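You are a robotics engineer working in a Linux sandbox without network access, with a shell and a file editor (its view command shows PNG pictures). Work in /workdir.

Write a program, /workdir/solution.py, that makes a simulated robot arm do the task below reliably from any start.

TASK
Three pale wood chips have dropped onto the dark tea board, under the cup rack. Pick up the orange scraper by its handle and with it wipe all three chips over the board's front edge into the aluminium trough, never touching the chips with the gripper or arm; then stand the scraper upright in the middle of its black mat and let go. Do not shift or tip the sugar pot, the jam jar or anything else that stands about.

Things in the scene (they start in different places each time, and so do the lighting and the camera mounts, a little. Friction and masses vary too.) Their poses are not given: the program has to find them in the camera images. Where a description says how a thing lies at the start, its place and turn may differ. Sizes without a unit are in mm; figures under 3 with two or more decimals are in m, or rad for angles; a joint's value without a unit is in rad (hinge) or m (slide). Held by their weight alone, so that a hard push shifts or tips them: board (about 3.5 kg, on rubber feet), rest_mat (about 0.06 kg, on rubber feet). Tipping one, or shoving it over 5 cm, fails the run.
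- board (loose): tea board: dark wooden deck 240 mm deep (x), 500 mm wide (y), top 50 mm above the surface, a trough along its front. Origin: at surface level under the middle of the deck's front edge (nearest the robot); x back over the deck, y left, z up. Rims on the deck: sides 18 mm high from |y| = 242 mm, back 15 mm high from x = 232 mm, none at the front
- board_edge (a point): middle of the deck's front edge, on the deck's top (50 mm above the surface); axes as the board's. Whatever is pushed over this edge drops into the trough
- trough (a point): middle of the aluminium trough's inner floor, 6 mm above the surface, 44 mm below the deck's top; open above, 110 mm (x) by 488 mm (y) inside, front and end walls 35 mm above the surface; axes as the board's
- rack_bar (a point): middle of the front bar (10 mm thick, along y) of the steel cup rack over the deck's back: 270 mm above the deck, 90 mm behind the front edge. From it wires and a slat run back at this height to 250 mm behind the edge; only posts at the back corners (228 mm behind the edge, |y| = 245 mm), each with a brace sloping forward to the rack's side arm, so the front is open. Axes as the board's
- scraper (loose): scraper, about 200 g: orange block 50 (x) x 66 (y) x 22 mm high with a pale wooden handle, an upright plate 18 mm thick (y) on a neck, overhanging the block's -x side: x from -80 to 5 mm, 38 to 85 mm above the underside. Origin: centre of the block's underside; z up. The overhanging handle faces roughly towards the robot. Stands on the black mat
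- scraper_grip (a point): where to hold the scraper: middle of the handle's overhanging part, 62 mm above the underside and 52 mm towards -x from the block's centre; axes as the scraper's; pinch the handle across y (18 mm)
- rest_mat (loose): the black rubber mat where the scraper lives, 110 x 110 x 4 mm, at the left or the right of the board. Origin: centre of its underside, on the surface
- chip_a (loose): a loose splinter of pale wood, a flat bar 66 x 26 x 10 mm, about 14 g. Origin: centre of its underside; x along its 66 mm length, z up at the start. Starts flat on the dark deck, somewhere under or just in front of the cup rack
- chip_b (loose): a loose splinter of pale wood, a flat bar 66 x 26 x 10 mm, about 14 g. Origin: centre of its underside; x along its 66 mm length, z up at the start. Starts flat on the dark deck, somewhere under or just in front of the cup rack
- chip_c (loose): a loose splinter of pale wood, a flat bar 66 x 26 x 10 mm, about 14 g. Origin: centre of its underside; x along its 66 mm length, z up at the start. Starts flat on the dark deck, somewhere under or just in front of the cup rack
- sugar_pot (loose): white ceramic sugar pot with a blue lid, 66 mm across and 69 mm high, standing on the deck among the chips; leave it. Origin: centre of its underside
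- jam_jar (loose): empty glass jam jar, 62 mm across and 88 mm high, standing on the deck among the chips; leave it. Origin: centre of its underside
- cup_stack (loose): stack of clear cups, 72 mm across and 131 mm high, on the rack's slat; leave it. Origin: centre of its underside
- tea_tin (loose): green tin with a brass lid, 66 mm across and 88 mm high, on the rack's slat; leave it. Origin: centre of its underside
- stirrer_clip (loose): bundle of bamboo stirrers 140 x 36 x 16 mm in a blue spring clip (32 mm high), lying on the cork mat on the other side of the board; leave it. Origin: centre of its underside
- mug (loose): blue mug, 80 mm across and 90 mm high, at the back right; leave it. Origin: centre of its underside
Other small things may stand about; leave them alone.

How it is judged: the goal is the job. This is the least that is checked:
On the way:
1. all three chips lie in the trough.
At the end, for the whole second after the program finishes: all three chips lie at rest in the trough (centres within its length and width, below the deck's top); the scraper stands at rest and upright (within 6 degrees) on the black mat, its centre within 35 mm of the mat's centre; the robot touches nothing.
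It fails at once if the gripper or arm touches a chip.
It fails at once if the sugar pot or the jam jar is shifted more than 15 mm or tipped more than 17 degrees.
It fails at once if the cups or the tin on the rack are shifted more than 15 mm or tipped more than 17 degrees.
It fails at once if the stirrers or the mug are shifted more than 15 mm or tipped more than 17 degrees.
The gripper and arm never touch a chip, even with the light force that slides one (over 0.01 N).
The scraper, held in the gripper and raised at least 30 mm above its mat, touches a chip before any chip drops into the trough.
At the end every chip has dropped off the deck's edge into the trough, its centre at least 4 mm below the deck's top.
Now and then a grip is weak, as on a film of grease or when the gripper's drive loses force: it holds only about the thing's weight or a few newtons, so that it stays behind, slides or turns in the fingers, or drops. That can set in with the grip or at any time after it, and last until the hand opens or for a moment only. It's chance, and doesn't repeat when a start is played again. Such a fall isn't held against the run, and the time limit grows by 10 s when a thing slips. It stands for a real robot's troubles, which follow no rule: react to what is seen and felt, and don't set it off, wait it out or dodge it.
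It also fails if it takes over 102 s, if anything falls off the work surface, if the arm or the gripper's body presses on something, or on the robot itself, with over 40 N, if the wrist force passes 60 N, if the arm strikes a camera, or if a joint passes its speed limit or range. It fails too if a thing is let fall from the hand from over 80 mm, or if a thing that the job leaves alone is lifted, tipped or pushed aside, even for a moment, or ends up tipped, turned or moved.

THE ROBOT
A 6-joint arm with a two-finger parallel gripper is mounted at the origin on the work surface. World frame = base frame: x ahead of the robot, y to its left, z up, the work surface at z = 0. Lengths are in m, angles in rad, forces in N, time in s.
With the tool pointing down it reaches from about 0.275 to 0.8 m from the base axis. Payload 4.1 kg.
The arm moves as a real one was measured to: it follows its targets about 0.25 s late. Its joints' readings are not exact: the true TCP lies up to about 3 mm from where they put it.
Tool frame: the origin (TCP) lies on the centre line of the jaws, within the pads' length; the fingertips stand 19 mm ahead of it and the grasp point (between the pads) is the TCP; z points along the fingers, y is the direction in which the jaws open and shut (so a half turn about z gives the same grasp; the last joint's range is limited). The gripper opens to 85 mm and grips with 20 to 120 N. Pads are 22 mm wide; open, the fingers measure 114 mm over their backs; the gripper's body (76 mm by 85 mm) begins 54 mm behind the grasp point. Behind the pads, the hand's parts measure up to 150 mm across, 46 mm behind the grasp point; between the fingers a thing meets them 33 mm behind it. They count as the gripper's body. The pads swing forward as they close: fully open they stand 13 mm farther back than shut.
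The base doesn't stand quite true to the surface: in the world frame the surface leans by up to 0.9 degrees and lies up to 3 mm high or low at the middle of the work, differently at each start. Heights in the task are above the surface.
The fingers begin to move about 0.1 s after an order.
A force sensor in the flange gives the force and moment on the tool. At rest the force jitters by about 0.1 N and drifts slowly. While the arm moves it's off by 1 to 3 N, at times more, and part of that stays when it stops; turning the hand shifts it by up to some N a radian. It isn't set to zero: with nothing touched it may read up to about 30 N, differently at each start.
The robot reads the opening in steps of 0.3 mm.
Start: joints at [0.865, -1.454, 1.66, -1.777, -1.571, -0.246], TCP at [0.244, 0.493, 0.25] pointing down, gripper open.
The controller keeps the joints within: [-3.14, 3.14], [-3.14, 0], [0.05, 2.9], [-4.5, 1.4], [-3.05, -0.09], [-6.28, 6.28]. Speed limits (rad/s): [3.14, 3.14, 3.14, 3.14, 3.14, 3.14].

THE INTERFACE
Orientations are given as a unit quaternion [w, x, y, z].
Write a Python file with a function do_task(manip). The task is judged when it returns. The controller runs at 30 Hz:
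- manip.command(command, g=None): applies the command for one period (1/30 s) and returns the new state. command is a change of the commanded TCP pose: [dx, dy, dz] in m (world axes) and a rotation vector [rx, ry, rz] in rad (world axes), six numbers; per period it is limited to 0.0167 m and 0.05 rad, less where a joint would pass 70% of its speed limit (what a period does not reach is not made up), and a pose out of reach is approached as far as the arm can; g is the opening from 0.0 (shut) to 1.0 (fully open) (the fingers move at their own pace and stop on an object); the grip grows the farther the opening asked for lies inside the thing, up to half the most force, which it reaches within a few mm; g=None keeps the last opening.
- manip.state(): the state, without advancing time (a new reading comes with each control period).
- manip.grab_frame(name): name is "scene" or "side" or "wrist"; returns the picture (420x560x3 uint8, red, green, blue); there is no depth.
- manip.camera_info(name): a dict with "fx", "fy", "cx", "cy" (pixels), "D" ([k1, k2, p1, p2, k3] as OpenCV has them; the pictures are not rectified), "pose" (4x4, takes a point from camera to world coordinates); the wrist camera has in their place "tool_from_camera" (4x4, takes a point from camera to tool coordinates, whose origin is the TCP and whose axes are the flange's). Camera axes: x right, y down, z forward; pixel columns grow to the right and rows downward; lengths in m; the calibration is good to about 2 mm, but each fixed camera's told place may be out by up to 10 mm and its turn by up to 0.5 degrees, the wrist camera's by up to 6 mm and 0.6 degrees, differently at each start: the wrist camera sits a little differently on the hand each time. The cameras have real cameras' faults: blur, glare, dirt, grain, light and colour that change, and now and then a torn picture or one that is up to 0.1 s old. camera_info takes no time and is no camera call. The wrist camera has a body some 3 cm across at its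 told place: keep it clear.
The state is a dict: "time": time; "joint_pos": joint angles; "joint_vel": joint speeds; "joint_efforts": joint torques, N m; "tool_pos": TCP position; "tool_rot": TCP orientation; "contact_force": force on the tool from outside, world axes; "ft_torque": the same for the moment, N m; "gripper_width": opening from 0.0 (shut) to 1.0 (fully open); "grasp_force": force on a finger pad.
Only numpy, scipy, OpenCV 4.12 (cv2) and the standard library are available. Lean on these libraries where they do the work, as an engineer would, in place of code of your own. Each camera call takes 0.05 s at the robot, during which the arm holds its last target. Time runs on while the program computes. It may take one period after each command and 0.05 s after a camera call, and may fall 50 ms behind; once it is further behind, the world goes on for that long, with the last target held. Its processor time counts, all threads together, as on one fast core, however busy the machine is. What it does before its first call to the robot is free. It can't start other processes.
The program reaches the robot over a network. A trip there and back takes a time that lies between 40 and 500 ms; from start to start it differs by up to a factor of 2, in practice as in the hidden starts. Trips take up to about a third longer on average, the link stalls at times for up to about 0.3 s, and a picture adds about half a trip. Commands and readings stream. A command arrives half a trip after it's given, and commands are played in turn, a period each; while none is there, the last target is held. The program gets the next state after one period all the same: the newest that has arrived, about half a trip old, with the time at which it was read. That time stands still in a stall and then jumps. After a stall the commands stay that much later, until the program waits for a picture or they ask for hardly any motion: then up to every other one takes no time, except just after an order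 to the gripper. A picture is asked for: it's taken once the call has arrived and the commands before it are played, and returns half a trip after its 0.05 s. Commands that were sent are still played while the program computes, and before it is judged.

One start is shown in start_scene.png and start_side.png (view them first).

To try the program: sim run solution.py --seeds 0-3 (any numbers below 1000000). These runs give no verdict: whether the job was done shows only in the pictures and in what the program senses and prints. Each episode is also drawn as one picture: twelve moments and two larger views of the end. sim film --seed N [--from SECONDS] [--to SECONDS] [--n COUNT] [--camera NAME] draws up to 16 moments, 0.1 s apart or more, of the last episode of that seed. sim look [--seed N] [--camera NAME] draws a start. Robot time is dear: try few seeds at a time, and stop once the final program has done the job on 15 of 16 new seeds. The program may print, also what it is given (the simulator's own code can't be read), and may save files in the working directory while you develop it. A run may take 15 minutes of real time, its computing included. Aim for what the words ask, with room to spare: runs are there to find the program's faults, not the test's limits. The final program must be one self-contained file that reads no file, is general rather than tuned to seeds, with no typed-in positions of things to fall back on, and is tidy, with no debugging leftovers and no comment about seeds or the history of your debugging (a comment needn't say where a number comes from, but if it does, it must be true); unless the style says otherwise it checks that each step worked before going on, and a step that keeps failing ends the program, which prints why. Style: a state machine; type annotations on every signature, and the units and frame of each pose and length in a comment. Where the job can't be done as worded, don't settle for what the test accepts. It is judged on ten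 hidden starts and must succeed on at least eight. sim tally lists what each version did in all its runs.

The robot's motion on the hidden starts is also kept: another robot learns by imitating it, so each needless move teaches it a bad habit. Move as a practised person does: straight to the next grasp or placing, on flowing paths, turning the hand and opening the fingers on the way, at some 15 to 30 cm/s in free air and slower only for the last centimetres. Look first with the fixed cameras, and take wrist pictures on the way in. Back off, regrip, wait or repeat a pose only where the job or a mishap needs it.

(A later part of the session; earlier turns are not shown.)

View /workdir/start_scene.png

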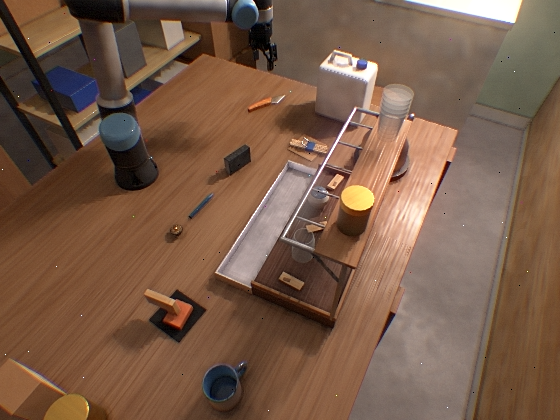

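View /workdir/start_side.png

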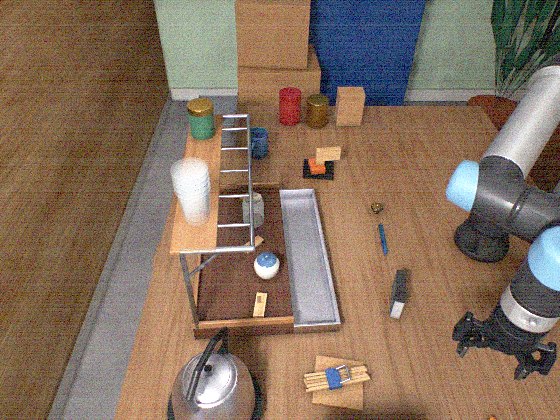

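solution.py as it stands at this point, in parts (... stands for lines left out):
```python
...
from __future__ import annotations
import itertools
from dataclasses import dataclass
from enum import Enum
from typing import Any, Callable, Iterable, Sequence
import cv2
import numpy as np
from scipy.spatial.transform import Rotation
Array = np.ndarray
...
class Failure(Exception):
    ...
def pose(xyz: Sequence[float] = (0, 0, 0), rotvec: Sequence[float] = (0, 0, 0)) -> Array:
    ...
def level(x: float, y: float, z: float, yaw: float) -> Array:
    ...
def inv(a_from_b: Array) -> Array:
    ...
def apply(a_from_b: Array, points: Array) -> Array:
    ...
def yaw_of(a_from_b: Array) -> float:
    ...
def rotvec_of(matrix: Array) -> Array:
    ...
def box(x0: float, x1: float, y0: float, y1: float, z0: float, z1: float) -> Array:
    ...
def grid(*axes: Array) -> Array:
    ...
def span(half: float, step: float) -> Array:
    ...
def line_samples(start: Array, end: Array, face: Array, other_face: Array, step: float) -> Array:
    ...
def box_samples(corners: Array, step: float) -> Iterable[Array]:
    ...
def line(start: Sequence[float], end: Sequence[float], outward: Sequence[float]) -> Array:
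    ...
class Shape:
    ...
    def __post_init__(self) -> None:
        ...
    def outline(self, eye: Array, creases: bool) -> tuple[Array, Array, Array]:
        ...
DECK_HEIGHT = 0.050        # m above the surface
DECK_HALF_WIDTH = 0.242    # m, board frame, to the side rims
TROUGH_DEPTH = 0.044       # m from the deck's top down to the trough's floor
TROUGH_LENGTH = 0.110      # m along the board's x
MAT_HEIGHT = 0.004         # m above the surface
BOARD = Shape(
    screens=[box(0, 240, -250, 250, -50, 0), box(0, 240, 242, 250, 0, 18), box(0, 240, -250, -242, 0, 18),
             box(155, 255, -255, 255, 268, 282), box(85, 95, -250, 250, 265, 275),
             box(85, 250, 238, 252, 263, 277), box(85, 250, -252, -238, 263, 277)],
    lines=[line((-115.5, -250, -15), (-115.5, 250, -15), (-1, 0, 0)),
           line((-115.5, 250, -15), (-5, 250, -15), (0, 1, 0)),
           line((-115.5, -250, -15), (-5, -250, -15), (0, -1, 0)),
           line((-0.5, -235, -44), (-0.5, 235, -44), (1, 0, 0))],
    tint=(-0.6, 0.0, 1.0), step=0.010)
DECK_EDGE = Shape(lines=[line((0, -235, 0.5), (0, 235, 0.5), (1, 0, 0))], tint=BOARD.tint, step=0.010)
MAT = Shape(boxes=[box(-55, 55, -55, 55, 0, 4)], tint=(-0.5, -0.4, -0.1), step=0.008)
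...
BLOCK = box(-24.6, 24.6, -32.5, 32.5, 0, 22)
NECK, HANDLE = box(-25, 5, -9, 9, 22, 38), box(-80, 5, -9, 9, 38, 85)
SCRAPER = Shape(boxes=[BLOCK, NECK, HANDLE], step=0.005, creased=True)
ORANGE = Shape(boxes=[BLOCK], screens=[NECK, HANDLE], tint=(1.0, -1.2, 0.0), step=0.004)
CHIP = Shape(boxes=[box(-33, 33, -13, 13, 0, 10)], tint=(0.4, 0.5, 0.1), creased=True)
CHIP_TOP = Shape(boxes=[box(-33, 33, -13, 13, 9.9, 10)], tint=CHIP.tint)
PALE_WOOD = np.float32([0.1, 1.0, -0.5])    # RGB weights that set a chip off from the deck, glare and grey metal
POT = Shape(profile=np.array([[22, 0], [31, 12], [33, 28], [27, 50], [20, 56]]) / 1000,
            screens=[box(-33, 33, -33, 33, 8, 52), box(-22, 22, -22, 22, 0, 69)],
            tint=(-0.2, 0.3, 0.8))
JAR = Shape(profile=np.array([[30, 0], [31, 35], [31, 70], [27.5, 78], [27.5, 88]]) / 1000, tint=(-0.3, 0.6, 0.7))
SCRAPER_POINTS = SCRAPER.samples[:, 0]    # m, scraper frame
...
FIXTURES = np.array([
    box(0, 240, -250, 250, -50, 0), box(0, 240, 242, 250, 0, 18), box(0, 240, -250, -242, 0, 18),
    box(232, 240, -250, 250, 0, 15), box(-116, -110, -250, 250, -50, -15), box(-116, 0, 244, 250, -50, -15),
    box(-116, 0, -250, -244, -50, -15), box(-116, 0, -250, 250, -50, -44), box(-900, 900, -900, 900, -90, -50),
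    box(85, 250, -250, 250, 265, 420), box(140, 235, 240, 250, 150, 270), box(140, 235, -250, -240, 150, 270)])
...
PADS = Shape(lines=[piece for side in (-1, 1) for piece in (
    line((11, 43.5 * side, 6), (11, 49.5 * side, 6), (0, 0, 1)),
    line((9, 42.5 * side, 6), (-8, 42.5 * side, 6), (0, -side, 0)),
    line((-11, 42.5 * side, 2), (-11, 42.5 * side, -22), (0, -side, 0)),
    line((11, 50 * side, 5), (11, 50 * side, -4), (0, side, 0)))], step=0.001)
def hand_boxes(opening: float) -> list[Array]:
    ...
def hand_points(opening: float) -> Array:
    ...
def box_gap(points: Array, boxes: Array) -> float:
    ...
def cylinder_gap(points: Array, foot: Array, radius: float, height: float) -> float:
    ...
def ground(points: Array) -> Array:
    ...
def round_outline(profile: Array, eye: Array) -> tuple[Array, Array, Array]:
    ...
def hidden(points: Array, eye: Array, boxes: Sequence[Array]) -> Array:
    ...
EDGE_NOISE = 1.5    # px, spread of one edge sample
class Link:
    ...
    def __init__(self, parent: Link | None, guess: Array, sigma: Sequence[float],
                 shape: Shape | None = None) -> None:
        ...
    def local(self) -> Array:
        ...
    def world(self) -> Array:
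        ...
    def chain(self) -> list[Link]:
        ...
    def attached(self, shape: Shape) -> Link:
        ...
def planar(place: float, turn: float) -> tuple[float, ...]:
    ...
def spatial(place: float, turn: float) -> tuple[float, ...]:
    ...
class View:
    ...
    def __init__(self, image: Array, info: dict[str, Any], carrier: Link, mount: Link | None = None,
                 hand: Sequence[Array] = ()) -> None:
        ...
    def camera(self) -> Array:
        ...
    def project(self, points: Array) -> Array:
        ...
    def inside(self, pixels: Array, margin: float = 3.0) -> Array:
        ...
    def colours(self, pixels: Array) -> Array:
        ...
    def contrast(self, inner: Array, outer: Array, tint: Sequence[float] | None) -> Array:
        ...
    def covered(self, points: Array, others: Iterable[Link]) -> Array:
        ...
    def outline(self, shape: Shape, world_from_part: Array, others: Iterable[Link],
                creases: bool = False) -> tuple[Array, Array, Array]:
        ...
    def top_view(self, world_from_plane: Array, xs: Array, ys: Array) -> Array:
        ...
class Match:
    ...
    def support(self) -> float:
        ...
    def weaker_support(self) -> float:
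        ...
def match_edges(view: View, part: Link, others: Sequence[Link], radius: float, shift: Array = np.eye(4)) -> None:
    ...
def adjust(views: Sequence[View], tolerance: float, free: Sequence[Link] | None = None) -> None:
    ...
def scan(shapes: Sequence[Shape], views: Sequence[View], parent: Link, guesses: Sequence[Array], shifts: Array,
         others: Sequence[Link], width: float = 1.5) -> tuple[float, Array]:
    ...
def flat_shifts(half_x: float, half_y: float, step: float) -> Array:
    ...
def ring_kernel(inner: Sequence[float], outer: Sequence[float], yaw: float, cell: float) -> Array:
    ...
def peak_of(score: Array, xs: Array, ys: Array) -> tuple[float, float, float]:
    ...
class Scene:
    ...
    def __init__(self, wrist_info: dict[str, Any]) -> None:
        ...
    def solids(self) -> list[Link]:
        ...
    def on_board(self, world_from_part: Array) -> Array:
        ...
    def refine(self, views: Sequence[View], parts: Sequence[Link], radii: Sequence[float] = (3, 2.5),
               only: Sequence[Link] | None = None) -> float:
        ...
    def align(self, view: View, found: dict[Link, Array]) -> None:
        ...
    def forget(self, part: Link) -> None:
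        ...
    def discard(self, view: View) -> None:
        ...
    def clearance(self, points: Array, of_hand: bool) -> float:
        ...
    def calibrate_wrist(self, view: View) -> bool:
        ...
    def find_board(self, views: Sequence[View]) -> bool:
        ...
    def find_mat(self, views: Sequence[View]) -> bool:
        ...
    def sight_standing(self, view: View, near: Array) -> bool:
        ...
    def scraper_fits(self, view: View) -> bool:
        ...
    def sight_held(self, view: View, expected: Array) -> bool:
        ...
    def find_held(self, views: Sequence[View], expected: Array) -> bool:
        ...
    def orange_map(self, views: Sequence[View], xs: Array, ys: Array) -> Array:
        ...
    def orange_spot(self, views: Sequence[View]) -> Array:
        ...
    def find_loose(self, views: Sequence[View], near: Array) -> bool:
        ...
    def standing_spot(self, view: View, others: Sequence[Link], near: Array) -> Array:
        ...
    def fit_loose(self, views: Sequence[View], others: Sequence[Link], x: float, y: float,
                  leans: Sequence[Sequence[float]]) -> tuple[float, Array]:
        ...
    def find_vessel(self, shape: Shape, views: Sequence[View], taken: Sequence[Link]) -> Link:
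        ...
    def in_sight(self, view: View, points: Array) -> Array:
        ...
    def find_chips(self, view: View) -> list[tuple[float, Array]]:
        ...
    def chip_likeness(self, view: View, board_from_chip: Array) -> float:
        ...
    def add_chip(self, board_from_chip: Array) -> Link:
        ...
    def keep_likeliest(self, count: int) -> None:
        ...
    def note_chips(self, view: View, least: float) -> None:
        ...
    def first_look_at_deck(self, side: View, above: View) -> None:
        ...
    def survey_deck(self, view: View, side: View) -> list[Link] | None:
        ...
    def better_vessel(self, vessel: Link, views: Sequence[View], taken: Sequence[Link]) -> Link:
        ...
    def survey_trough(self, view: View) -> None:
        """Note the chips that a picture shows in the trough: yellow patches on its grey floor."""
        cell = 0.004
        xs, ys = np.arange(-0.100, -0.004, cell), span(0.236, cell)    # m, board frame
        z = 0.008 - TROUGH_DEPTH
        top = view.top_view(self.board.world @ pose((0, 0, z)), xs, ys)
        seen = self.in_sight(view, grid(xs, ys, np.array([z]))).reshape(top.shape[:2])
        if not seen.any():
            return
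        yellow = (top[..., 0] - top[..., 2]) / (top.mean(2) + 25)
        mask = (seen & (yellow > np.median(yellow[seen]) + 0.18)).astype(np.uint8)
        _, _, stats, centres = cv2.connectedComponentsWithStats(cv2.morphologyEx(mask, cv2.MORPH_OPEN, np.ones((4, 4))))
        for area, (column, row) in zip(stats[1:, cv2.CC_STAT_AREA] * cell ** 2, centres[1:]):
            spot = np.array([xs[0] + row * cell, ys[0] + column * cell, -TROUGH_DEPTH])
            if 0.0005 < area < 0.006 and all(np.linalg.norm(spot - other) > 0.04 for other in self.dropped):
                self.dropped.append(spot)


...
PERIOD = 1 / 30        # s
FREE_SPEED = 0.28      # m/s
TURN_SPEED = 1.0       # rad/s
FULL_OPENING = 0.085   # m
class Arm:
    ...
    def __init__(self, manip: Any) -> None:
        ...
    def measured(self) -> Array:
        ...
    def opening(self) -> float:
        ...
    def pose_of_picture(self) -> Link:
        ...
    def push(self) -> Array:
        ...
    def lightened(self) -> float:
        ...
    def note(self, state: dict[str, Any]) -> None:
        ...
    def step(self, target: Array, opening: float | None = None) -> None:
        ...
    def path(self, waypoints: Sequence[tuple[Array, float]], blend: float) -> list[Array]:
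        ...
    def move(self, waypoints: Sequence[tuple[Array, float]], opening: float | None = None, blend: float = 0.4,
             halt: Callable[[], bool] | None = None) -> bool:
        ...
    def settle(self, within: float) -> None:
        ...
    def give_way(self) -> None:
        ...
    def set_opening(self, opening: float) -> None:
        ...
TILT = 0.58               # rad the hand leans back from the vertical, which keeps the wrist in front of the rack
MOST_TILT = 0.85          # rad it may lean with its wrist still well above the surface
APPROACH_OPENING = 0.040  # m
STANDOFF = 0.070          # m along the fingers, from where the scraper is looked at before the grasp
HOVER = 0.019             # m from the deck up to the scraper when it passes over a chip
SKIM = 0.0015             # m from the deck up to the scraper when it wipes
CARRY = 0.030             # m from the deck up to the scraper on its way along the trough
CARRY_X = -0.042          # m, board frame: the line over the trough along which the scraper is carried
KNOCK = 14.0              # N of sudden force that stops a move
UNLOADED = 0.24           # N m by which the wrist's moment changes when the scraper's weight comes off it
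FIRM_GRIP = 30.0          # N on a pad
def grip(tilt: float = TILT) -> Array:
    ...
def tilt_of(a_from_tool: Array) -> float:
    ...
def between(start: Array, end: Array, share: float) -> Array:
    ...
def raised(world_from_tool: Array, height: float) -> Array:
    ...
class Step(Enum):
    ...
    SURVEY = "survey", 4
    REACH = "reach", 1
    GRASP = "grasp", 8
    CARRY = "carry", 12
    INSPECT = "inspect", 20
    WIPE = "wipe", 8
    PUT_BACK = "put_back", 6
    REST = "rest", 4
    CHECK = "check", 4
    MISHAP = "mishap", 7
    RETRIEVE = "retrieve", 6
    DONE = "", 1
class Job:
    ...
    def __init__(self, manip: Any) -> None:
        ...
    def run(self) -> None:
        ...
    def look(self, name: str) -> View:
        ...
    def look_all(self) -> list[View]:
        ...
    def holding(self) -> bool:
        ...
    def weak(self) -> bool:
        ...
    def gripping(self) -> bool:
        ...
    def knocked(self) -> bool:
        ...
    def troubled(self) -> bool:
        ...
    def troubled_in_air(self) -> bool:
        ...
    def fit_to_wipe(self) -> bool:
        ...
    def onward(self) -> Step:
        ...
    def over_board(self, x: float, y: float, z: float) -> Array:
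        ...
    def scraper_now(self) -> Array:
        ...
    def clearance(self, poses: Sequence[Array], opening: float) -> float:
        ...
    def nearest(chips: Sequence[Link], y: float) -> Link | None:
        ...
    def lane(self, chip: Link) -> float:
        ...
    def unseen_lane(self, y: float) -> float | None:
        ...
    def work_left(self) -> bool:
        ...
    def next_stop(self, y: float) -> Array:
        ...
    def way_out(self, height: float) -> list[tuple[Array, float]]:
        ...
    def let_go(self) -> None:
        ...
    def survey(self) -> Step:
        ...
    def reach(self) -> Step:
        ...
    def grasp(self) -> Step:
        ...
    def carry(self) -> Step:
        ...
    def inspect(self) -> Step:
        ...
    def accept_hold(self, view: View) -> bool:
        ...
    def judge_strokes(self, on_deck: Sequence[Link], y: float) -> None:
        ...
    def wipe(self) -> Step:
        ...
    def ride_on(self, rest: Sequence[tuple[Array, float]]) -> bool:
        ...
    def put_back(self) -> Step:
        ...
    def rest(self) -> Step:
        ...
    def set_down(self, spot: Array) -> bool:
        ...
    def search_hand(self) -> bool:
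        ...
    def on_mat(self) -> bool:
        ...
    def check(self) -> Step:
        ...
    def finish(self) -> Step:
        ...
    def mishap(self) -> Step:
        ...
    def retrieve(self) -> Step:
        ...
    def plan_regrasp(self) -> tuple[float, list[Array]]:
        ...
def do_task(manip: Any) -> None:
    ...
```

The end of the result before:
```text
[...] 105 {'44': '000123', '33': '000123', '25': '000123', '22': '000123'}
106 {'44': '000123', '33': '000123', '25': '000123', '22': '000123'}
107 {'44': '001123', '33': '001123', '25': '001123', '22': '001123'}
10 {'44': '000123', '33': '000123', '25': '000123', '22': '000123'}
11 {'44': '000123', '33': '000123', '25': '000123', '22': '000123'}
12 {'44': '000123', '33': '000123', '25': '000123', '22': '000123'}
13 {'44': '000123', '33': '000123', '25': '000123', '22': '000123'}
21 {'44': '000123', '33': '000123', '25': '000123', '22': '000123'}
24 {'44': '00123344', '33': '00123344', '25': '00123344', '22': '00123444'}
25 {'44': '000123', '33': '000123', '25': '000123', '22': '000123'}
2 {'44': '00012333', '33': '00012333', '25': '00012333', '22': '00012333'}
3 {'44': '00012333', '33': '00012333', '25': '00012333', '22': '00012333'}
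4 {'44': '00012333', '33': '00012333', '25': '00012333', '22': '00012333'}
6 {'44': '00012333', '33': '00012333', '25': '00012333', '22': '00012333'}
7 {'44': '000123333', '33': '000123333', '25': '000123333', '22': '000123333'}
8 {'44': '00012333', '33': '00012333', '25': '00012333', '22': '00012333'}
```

```bash
cd /workdir && sed -i 's/np.ones((4, 4))/np.ones((3, 3))/' solution.py && md5sum solution.py && cat > go.sh <<'E'
sim run solution.py --seeds $1 | tee -a final2.txt | tr '\n' '|' | sed 's/|seed/\nseed/g; s/  */ /g; s/peaks ([^)]*)//g; s/printed:|//g'
E
bash go.sh 300-305
```

```text
9773958dbc1fdd75ed05757e62ba5bbf  solution.py
seed 300: ran (29.02 s, 1.51 s of it while the program computed)| : {'wrist_N': 5.83, 'joint_speed': 0.29}|  0.0 s SURVEY| 0.5 s REACH| 5.7 s GRASP| 7.3 s CARRY| 8.8 s INSPECT| 9.2 s WIPE| 13.2 s INSPECT| 13.6 s WIPE| 17.9 s INSPECT| 18.4 s WIPE| 22.0 s INSPECT| 22.4 s PUT_BACK| 27.1 s CHECK| Three chips are in the trough and the scraper stands on its mat.
seed 301: ran (30.38 s, 2.0 s of it while the program computed)| : {'wrist_N': 6.2, 'joint_speed': 0.3}|  0.0 s SURVEY| 0.7 s REACH| 5.6 s GRASP| 7.4 s CARRY| 8.9 s INSPECT| 9.4 s WIPE| 12.8 s INSPECT| 13.4 s WIPE| 17.7 s INSPECT| 18.2 s WIPE| 21.6 s INSPECT| 22.2 s PUT_BACK| 26.9 s CHECK| 27.7 s RETRIEVE| Three chips are in the trough and the scraper stands on its mat.
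seed 302: ran (26.11 s, 1.46 s of it while the program computed)| : {'wrist_N': 4.88, 'joint_speed': 0.28}|  0.0 s SURVEY| 0.6 s REACH| 3.5 s GRASP| 5.2 s CARRY| 6.7 s INSPECT| 7.1 s WIPE| 10.7 s INSPECT| 11.1 s WIPE| 14.9 s INSPECT| 15.3 s WIPE| 19.4 s INSPECT| 19.9 s PUT_BACK| 24.1 s CHECK| Three chips are in the trough and the scraper stands on its mat.
seed 303: ran (28.61 s, 1.57 s of it while the program computed)| : {'wrist_N': 7.12, 'joint_speed': 0.3}|  0.0 s SURVEY| 0.6 s REACH| 5.6 s GRASP| 7.4 s CARRY| 8.8 s INSPECT| 9.3 s WIPE| 12.8 s INSPECT| 13.3 s WIPE| 17.6 s INSPECT| 18.0 s WIPE| 21.6 s INSPECT| 22.2 s PUT_BACK| 26.6 s CHECK| Three chips are in the trough and the scraper stands on its mat.
seed 304: ran (28.27 s, 1.71 s of it while the program computed)| : {'wrist_N': 6.67, 'joint_speed': 0.4}|  0.0 s SURVEY| 0.5 s REACH| 3.7 s GRASP| 5.4 s CARRY| 6.9 s INSPECT| 7.5 s WIPE| 11.7 s INSPECT| 12.1 s WIPE| 16.1 s INSPECT| 16.6 s WIPE| 19.9 s INSPECT| 20.3 s CARRY| 21.4 s INSPECT| 21.8 s PUT_BACK| 26.1 s CHECK| Three chips are in the trough and the scraper stands on its mat.
seed 305: ran (30.76 s, 1.44 s of it while the program computed)| : {'wrist_N': 4.32, 'joint_speed': 0.29}|  0.0 s SURVEY| 0.7 s REACH| 5.8 s GRASP| 7.6 s CARRY| 9.8 s INSPECT| 10.5 s WIPE| 14.4 s INSPECT| 15.1 s WIPE| 18.6 s INSPECT| 19.3 s WIPE| 23.0 s INSPECT| 23.6 s PUT_BACK| 28.5 s CHECK| Three chips are in the trough and the scraper stands on its mat.
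seed 300 drawn, picture: /workdir/pics/film_71_300.png
seed 301 drawn, picture: /workdir/pics/film_71_301.png
seed 302 drawn, picture: /workdir/pics/film_71_302.png
seed 303 drawn, picture: /workdir/pics/film_71_303.png
seed 304 drawn, picture: /workdir/pics/film_71_304.png
seed 305 drawn, picture: /workdir/pics/film_71_305.png|6 run|
```

View /workdir/pics/film_71_304.png

```bash
cd /workdir && cat > ends.py <<'E'
import sys,glob,cv2,numpy as np,os
t=[]
for s in sys.argv[1:]:
    a=cv2.imread(max(glob.glob(f'pics/film_*_{s}.png'),key=os.path.getmtime))[675:]
    x=np.hstack([a[0:330,130:500],a[110:440,770:1100]]).copy();cv2.putText(x,s,(5,20),0,.7,(0,255,255),2);t.append(x)
if len(t)%2:t.append(t[0]*0)
cv2.imwrite('z.png',np.vstack([np.hstack(t[i:i+2]) for i in range(0,len(t),2)]))
E
python3 ends.py 300 301 302 303 304 305
```

View /workdir/z.png

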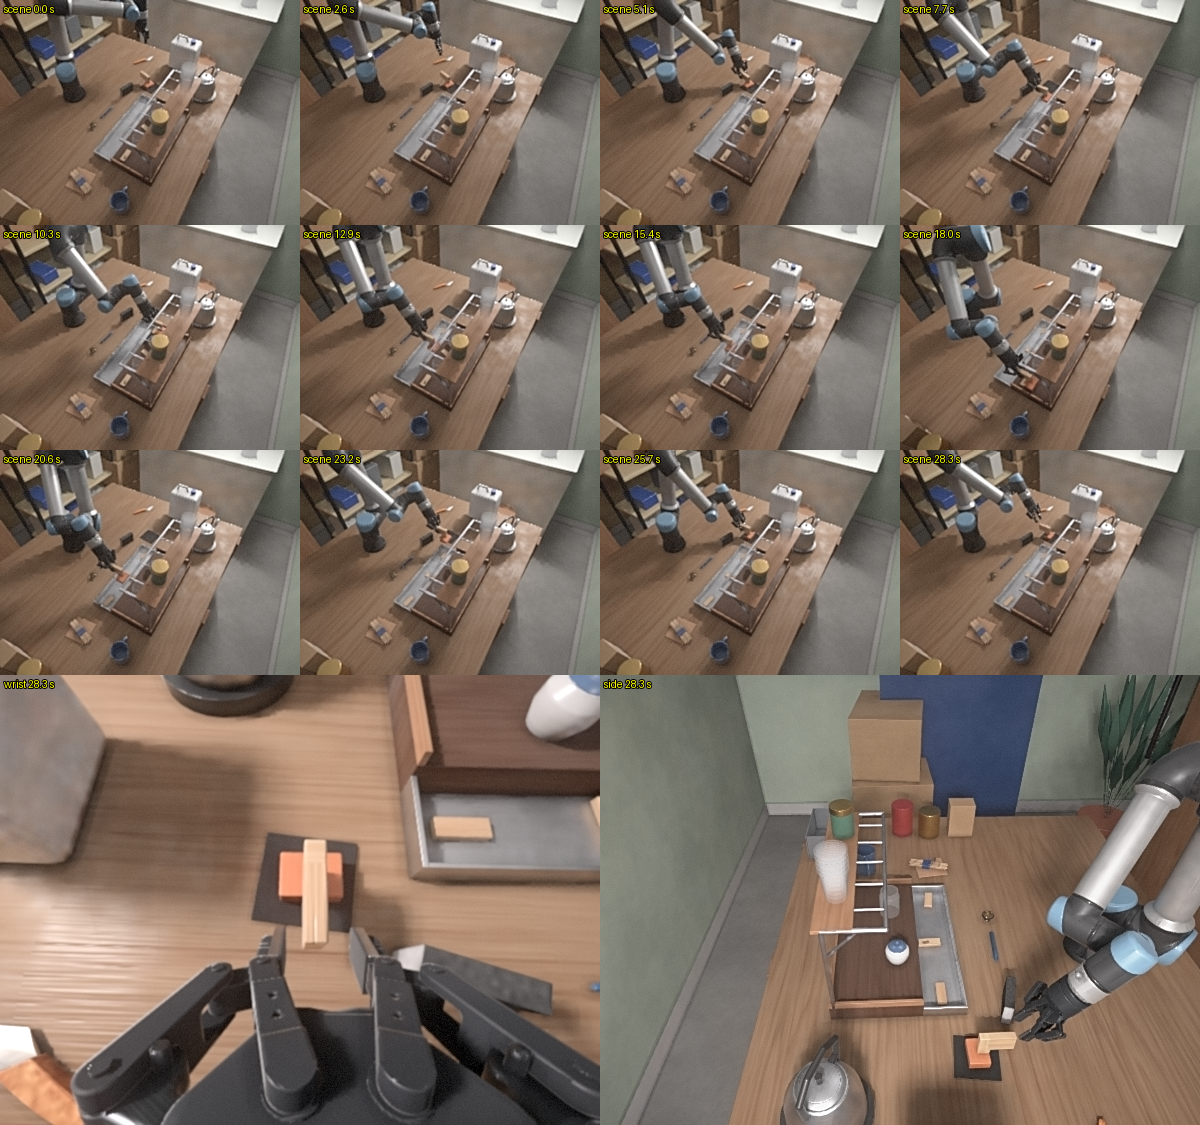

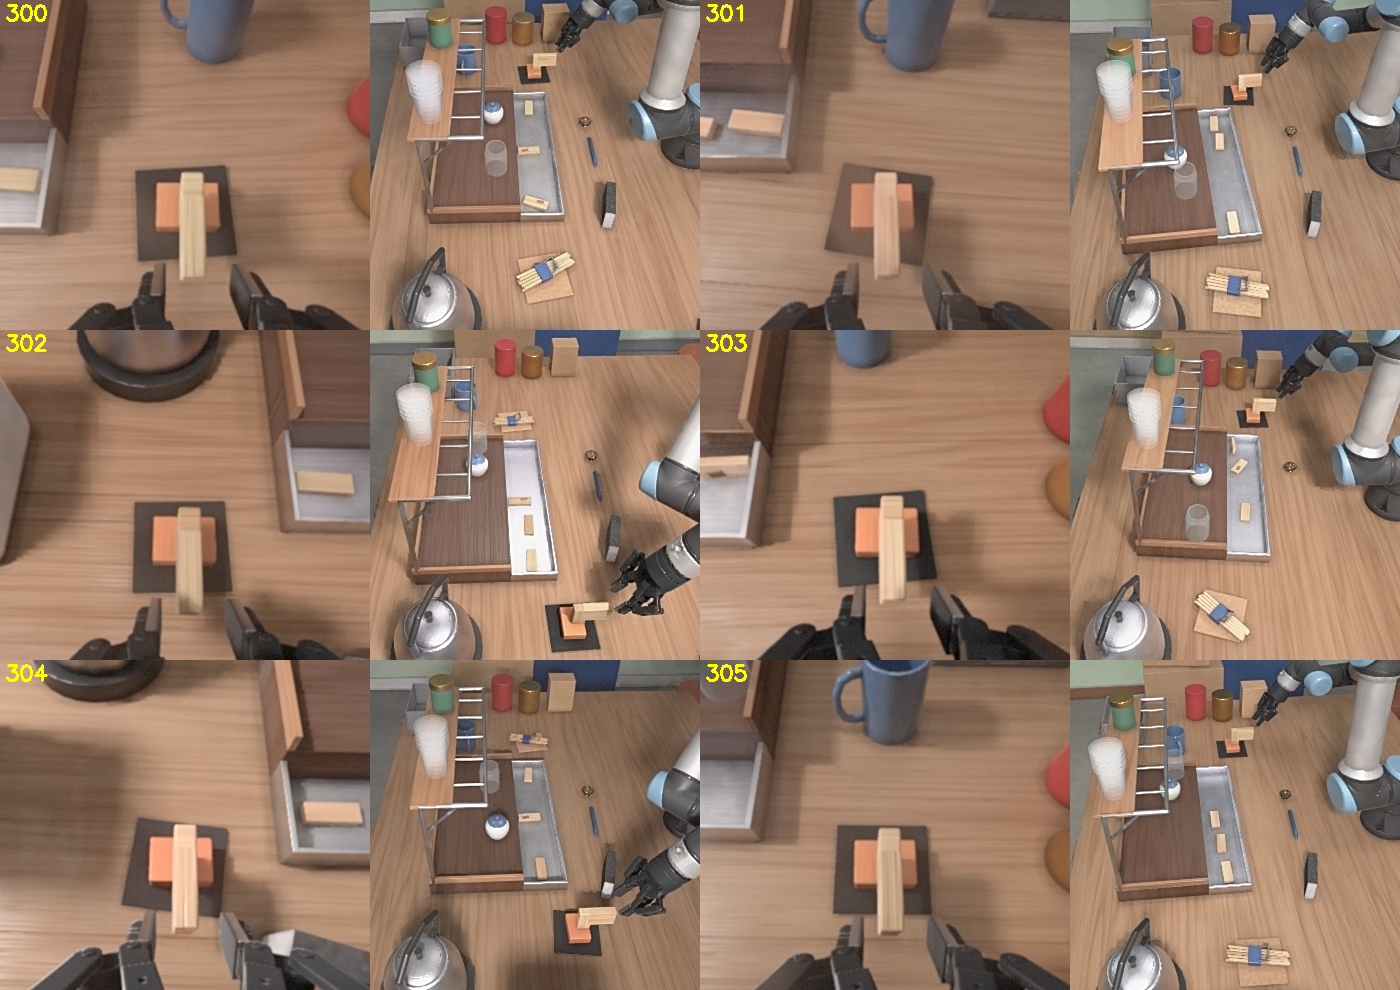

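```bash
cd /workdir && bash go.sh 306-310; echo; bash go.sh 311-315; python3 ends.py 306 307 308 309 310 311; mv z.png z1.png; python3 ends.py 312 313 314 315
```

View /workdir/z1.png

View /workdir/z.png

```text
seed 306: ran (30.94 s, 1.53 s of it while the program computed)| : {'wrist_N': 8.96, 'joint_speed': 0.3}|  0.0 s SURVEY| 0.8 s REACH| 6.1 s GRASP| 8.0 s CARRY| 9.8 s INSPECT| 10.4 s WIPE| 13.8 s INSPECT| 14.4 s WIPE| 18.5 s INSPECT| 19.3 s WIPE| 23.2 s INSPECT| 23.9 s PUT_BACK| 28.8 s CHECK| Three chips are in the trough and the scraper stands on its mat.
seed 307: ran (31.53 s, 2.03 s of it while the program computed)| : {'wrist_N': 5.06, 'joint_speed': 0.29}|  0.0 s SURVEY| 0.7 s REACH| 5.8 s GRASP| 7.5 s CARRY| 9.4 s INSPECT| 10.2 s WIPE| 13.7 s INSPECT| 14.3 s WIPE| 18.4 s INSPECT| 19.1 s WIPE| 22.7 s INSPECT| 23.2 s PUT_BACK| 28.1 s CHECK| 28.7 s RETRIEVE| Three chips are in the trough and the scraper stands on its mat.
seed 308: ran (27.97 s, 1.68 s of it while the program computed)| : {'wrist_N': 4.89, 'joint_speed': 0.31}|  0.0 s SURVEY| 0.6 s REACH| 3.6 s GRASP| 5.6 s CARRY| 7.1 s INSPECT| 7.6 s WIPE| 12.8 s INSPECT| 13.3 s WIPE| 16.7 s INSPECT| 17.2 s WIPE| 21.1 s INSPECT| 21.6 s PUT_BACK| 25.9 s CHECK| Three chips are in the trough and the scraper stands on its mat.
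seed 309: ran (27.32 s, 1.64 s of it while the program computed)| : {'wrist_N': 6.29, 'joint_speed': 0.37}|  0.0 s SURVEY| 0.5 s REACH| 3.3 s GRASP| 4.9 s CARRY| 6.5 s INSPECT| 6.9 s WIPE| 11.2 s INSPECT| 11.7 s WIPE| 15.9 s INSPECT| 16.5 s WIPE| 20.1 s INSPECT| 20.6 s PUT_BACK| 25.4 s CHECK| Three chips are in the trough and the scraper stands on its mat.
seed 310: ran (26.5 s, 1.66 s of it while the program computed)| : {'wrist_N': 6.7, 'joint_speed': 0.41}|  0.0 s SURVEY| 0.6 s REACH| 3.1 s GRASP| 4.8 s CARRY| 6.9 s INSPECT| 7.6 s WIPE| 11.3 s INSPECT| 11.8 s WIPE| 15.2 s INSPECT| 15.7 s WIPE| 19.3 s INSPECT| 19.8 s PUT_BACK| 24.4 s CHECK| Three chips are in the trough and the scraper stands on its mat.
seed 306 drawn, picture: /workdir/pics/film_76_306.png
seed 307 drawn, picture: /workdir/pics/film_76_307.png
seed 308 drawn, picture: /workdir/pics/film_76_308.png
seed 309 drawn, picture: /workdir/pics/film_76_309.png
seed 310 drawn, picture: /workdir/pics/film_76_310.png|5 run|
seed 311: ran (28.67 s, 3.04 s of it while the program computed)| : {'wrist_N': 4.04, 'joint_speed': 0.39}|  0.0 s SURVEY| 0.8 s REACH| 4.6 s GRASP| 6.2 s CARRY| 7.8 s INSPECT| 8.4 s WIPE| 12.2 s INSPECT| 12.9 s WIPE| 16.8 s INSPECT| 17.3 s WIPE| 21.6 s INSPECT| 22.1 s PUT_BACK| 26.5 s CHECK| Three chips are in the trough and the scraper stands on its mat.
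seed 312: ran (29.83 s, 2.33 s of it while the program computed)| : {'wrist_N': 4.37, 'joint_speed': 0.29}|  0.0 s SURVEY| 0.8 s REACH| 6.0 s GRASP| 7.8 s CARRY| 9.1 s INSPECT| 9.7 s WIPE| 13.3 s INSPECT| 13.8 s WIPE| 18.1 s INSPECT| 18.8 s WIPE| 22.5 s INSPECT| 23.1 s PUT_BACK| 27.7 s CHECK| Three chips are in the trough and the scraper stands on its mat.
seed 313: ran (31.76 s, 2.48 s of it while the program computed)| : {'wrist_N': 4.31, 'joint_speed': 0.31}|  0.0 s SURVEY| 1.0 s REACH| 6.5 s GRASP| 8.4 s CARRY| 10.2 s INSPECT| 10.8 s WIPE| 14.6 s INSPECT| 15.2 s WIPE| 20.0 s INSPECT| 20.6 s WIPE| 24.5 s INSPECT| 25.0 s PUT_BACK| 29.6 s CHECK| Three chips are in the trough and the scraper stands on its mat.
seed 314: ran (29.09 s, 2.73 s of it while the program computed)| : {'wrist_N': 5.07, 'joint_speed': 0.36}|  0.0 s SURVEY| 0.8 s REACH| 4.1 s GRASP| 5.9 s CARRY| 7.8 s INSPECT| 8.3 s WIPE| 11.9 s INSPECT| 12.4 s WIPE| 16.6 s INSPECT| 17.1 s WIPE| 21.1 s INSPECT| 21.7 s PUT_BACK| 26.7 s CHECK| Three chips are in the trough and the scraper stands on its mat.
seed 315: ran (31.28 s, 2.02 s of it while the program computed)| : {'wrist_N': 4.53, 'joint_speed': 0.4}|  0.0 s SURVEY| 0.7 s REACH| 3.8 s GRASP| 5.5 s CARRY| 7.3 s INSPECT| 7.9 s WIPE| 12.2 s INSPECT| 12.7 s WIPE| 16.5 s INSPECT| 17.0 s WIPE| 21.0 s INSPECT| 22.2 s MISHAP| Halted: fingers 17 mm apart, grip 62 N, push 1 N.| 23.3 s CARRY| 23.9 s INSPECT| 24.2 s PUT_BACK| 29.2 s CHECK| Three chips are in the trough and the scraper stands on its mat.
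seed 311 drawn, picture: /workdir/pics/film_81_311.png
seed 312 drawn, picture: /workdir/pics/film_81_312.png
seed 313 drawn, picture: /workdir/pics/film_81_313.png
seed 314 drawn, picture: /workdir/pics/film_81_314.png
seed 315 drawn, picture: /workdir/pics/film_81_315.png|5 run|
```

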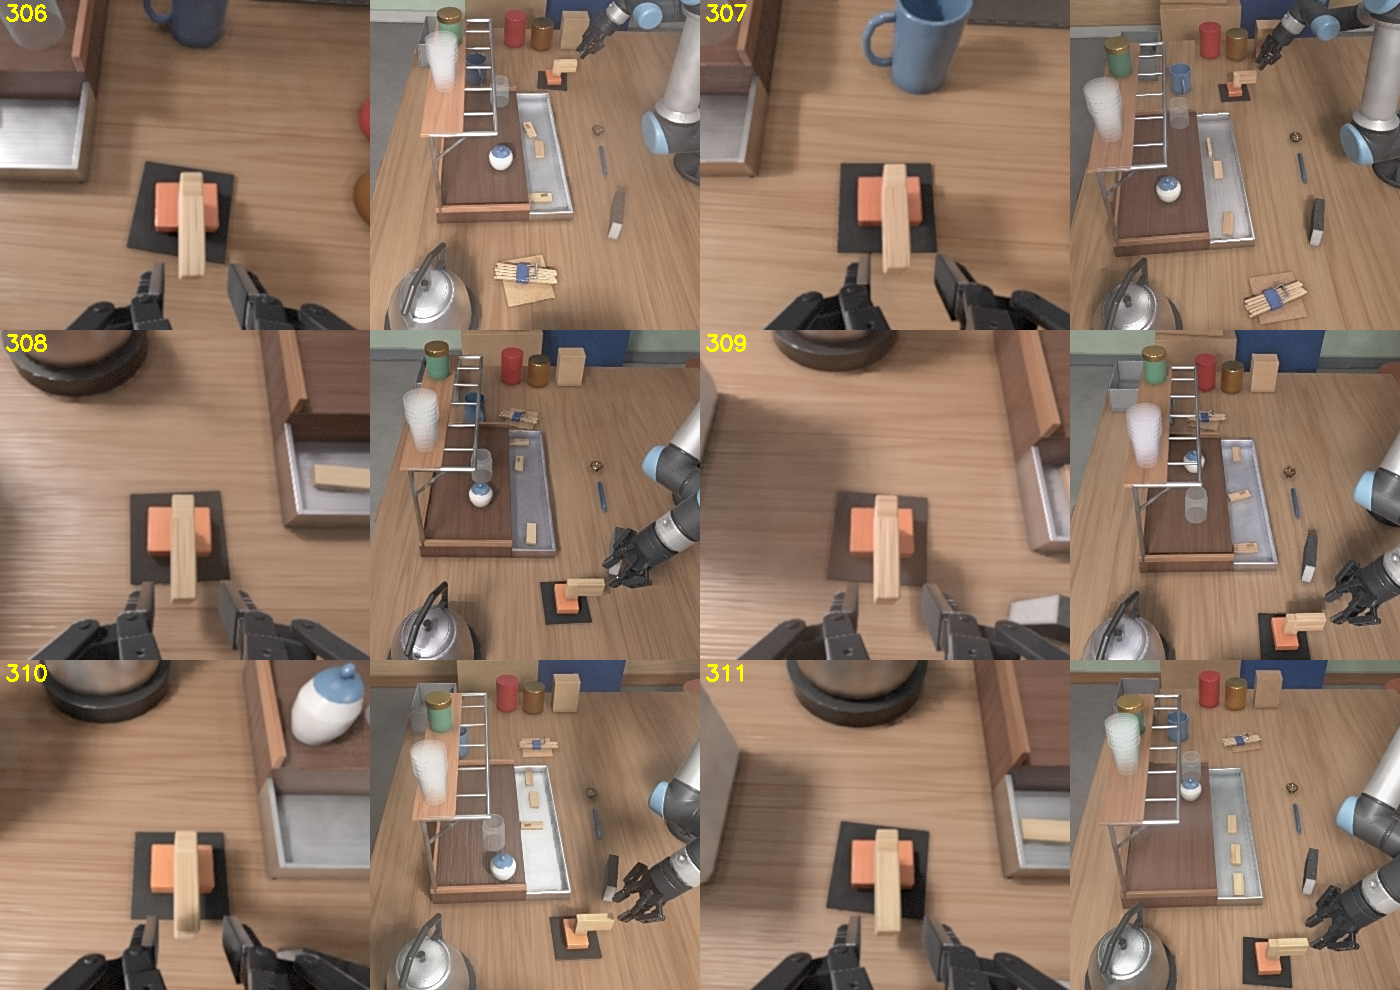

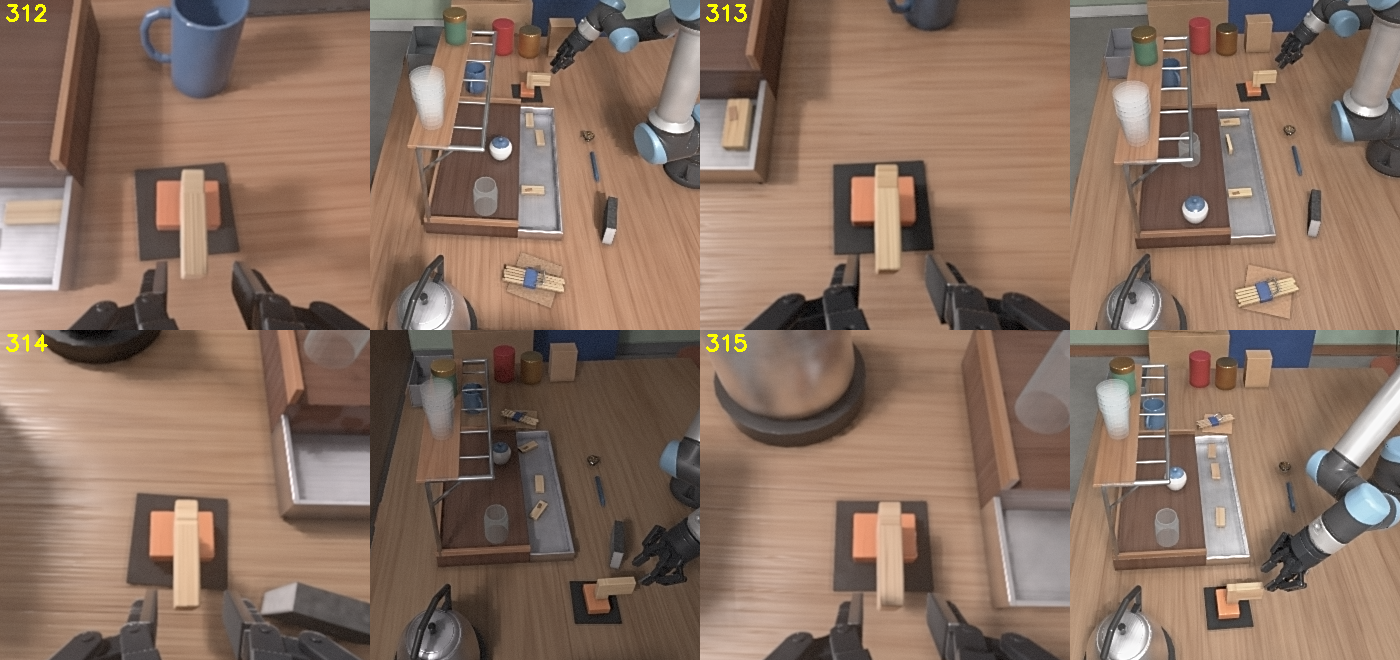

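```bash
cd /workdir && sim film --seed 315 --from 16.6 --to 24.2 --n 16 --camera wrist; sim tally | tail -25; md5sum solution.py; grep -nE "seed|open\(|pickle|debug" solution.py
```

View /workdir/pics/part_6_315.png

```text
picture: /workdir/pics/part_6_315.png
versions 1-17: 38 runs
version 18, dev.py: 1 runs, on seeds 23; peak wrist force 5 N, highest fall 23 mm, largest shift of a thing to be left alone 0 mm
version 19, dev.py: 1 runs, on seeds 20; peak wrist force 5 N, highest fall 15 mm, largest shift of a thing to be left alone 0 mm
version 20, dev.py: 1 runs, on seeds 22; peak wrist force 8 N, highest fall 18 mm, largest shift of a thing to be left alone 0 mm
version 21, dev.py: 1 runs, on seeds 24; peak wrist force 7 N, highest fall 19 mm, largest shift of a thing to be left alone 0 mm
version 22, dev.py: 1 runs, on seeds 25; peak wrist force 8 N, highest fall 14 mm, largest shift of a thing to be left alone 0 mm
version 23, dev.py: 8 runs, on seeds 100-107; peak wrist force 7 N, highest fall 19 mm, largest shift of a thing to be left alone 0 mm
version 24, solution.py: 10 runs, on seeds 200-209; peak wrist force 14 N, highest fall 18 mm, largest shift of a thing to be left alone 0 mm
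version 25, dev.py: 1 runs, on seeds 205; peak wrist force 5 N, highest fall 17 mm, largest shift of a thing to be left alone 0 mm
version 26, dev.py: 1 runs, on seeds 205; peak wrist force 19 N, highest fall 16 mm, largest shift of a thing to be left alone 0 mm
version 27, dev.py: 1 runs, on seeds 209; peak wrist force 6 N, highest fall 12 mm, largest shift of a thing to be left alone 0 mm
version 28, dev.py: 1 runs, on seeds 209; peak wrist force 7 N, highest fall 18 mm, largest shift of a thing to be left alone 0 mm
version 29, solution.py as it stands: 16 runs, on seeds 300-315; peak wrist force 9 N, highest fall 19 mm, largest shift of a thing to be left alone 0 mm
9773958dbc1fdd75ed05757e62ba5bbf  solution.py
```

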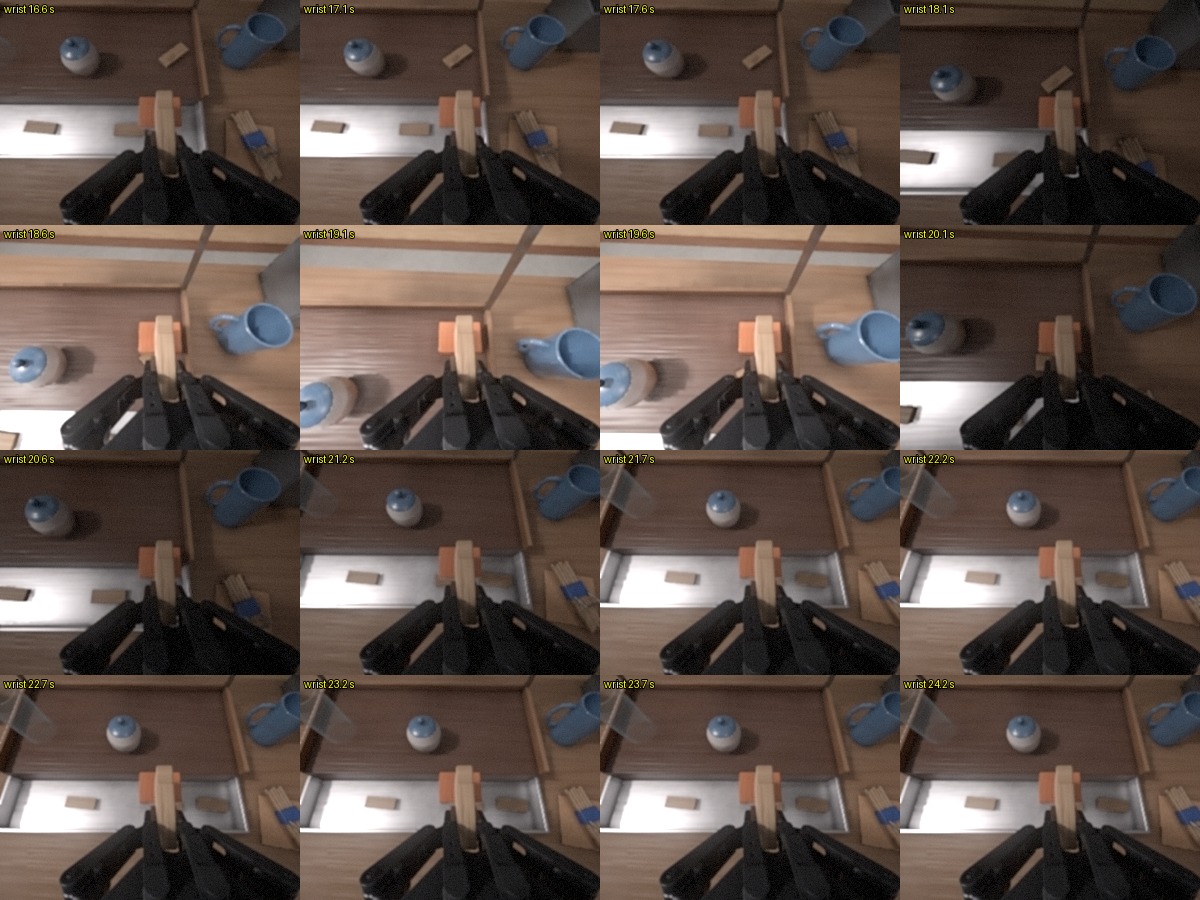

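```bash
cd /workdir && sim film --seed 302 --from 22.7 --to 24.2 --n 16 --camera wrist; sim film --seed 302 --from 22.7 --to 24.2 --n 16 --camera side; sim tally | head -8; sim tally --help 2>&1 | head -20; python3 - <<'E'
import cv2,numpy as np
def t(f,ks,x0,x1,y0,y1,s):
    a=cv2.imread(f); return np.hstack([cv2.resize(a[(k//4)*225+y0:(k//4)*225+y1,(k%4)*300+x0:(k%4)*300+x1],None,fx=s,fy=s,interpolation=cv2.INTER_CUBIC) for k in ks])
cv2.imwrite('z.png',np.vstack([t('pics/part_7_302.png',range(8),115,205,65,155,2),t('pics/part_7_302.png',range(8,16),115,205,65,155,2),t('pics/part_8_302.png',range(8),160,220,165,225,3),t('pics/part_8_302.png',range(8,16),160,220,165,225,3)]))
E
```

View /workdir/z.png

```text
picture: /workdir/pics/part_7_302.png
picture: /workdir/pics/part_8_302.png
versions 1-17: 38 runs
version 18, dev.py: 1 runs, on seeds 23; peak wrist force 5 N, highest fall 23 mm, largest shift of a thing to be left alone 0 mm
version 19, dev.py: 1 runs, on seeds 20; peak wrist force 5 N, highest fall 15 mm, largest shift of a thing to be left alone 0 mm
version 20, dev.py: 1 runs, on seeds 22; peak wrist force 8 N, highest fall 18 mm, largest shift of a thing to be left alone 0 mm
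version 21, dev.py: 1 runs, on seeds 24; peak wrist force 7 N, highest fall 19 mm, largest shift of a thing to be left alone 0 mm
version 22, dev.py: 1 runs, on seeds 25; peak wrist force 8 N, highest fall 14 mm, largest shift of a thing to be left alone 0 mm
version 23, dev.py: 8 runs, on seeds 100-107; peak wrist force 7 N, highest fall 19 mm, largest shift of a thing to be left alone 0 mm
version 24, solution.py: 10 runs, on seeds 200-209; peak wrist force 14 N, highest fall 18 mm, largest shift of a thing to be left alone 0 mm
usage: sim tally [-h] [program]

positional arguments:
  program

options:
  -h, --help  show this help message and exit
```

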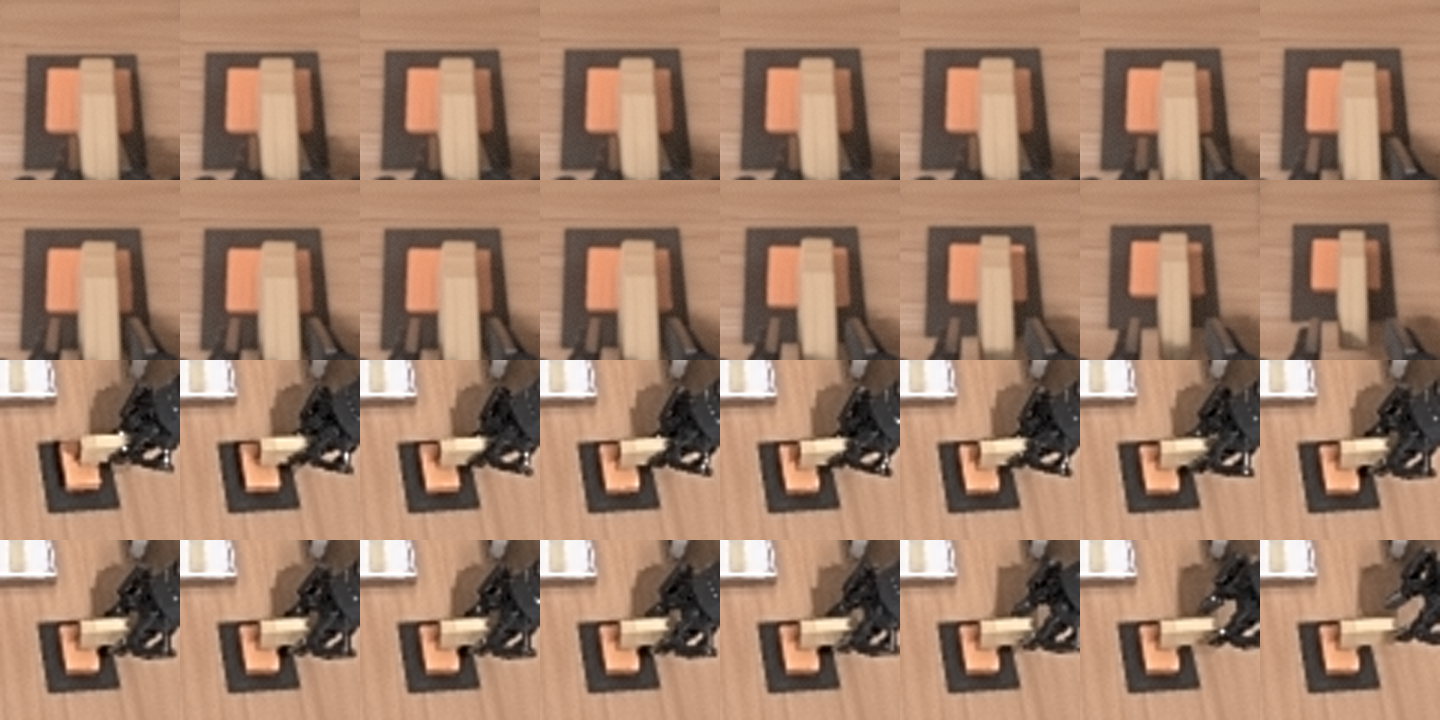

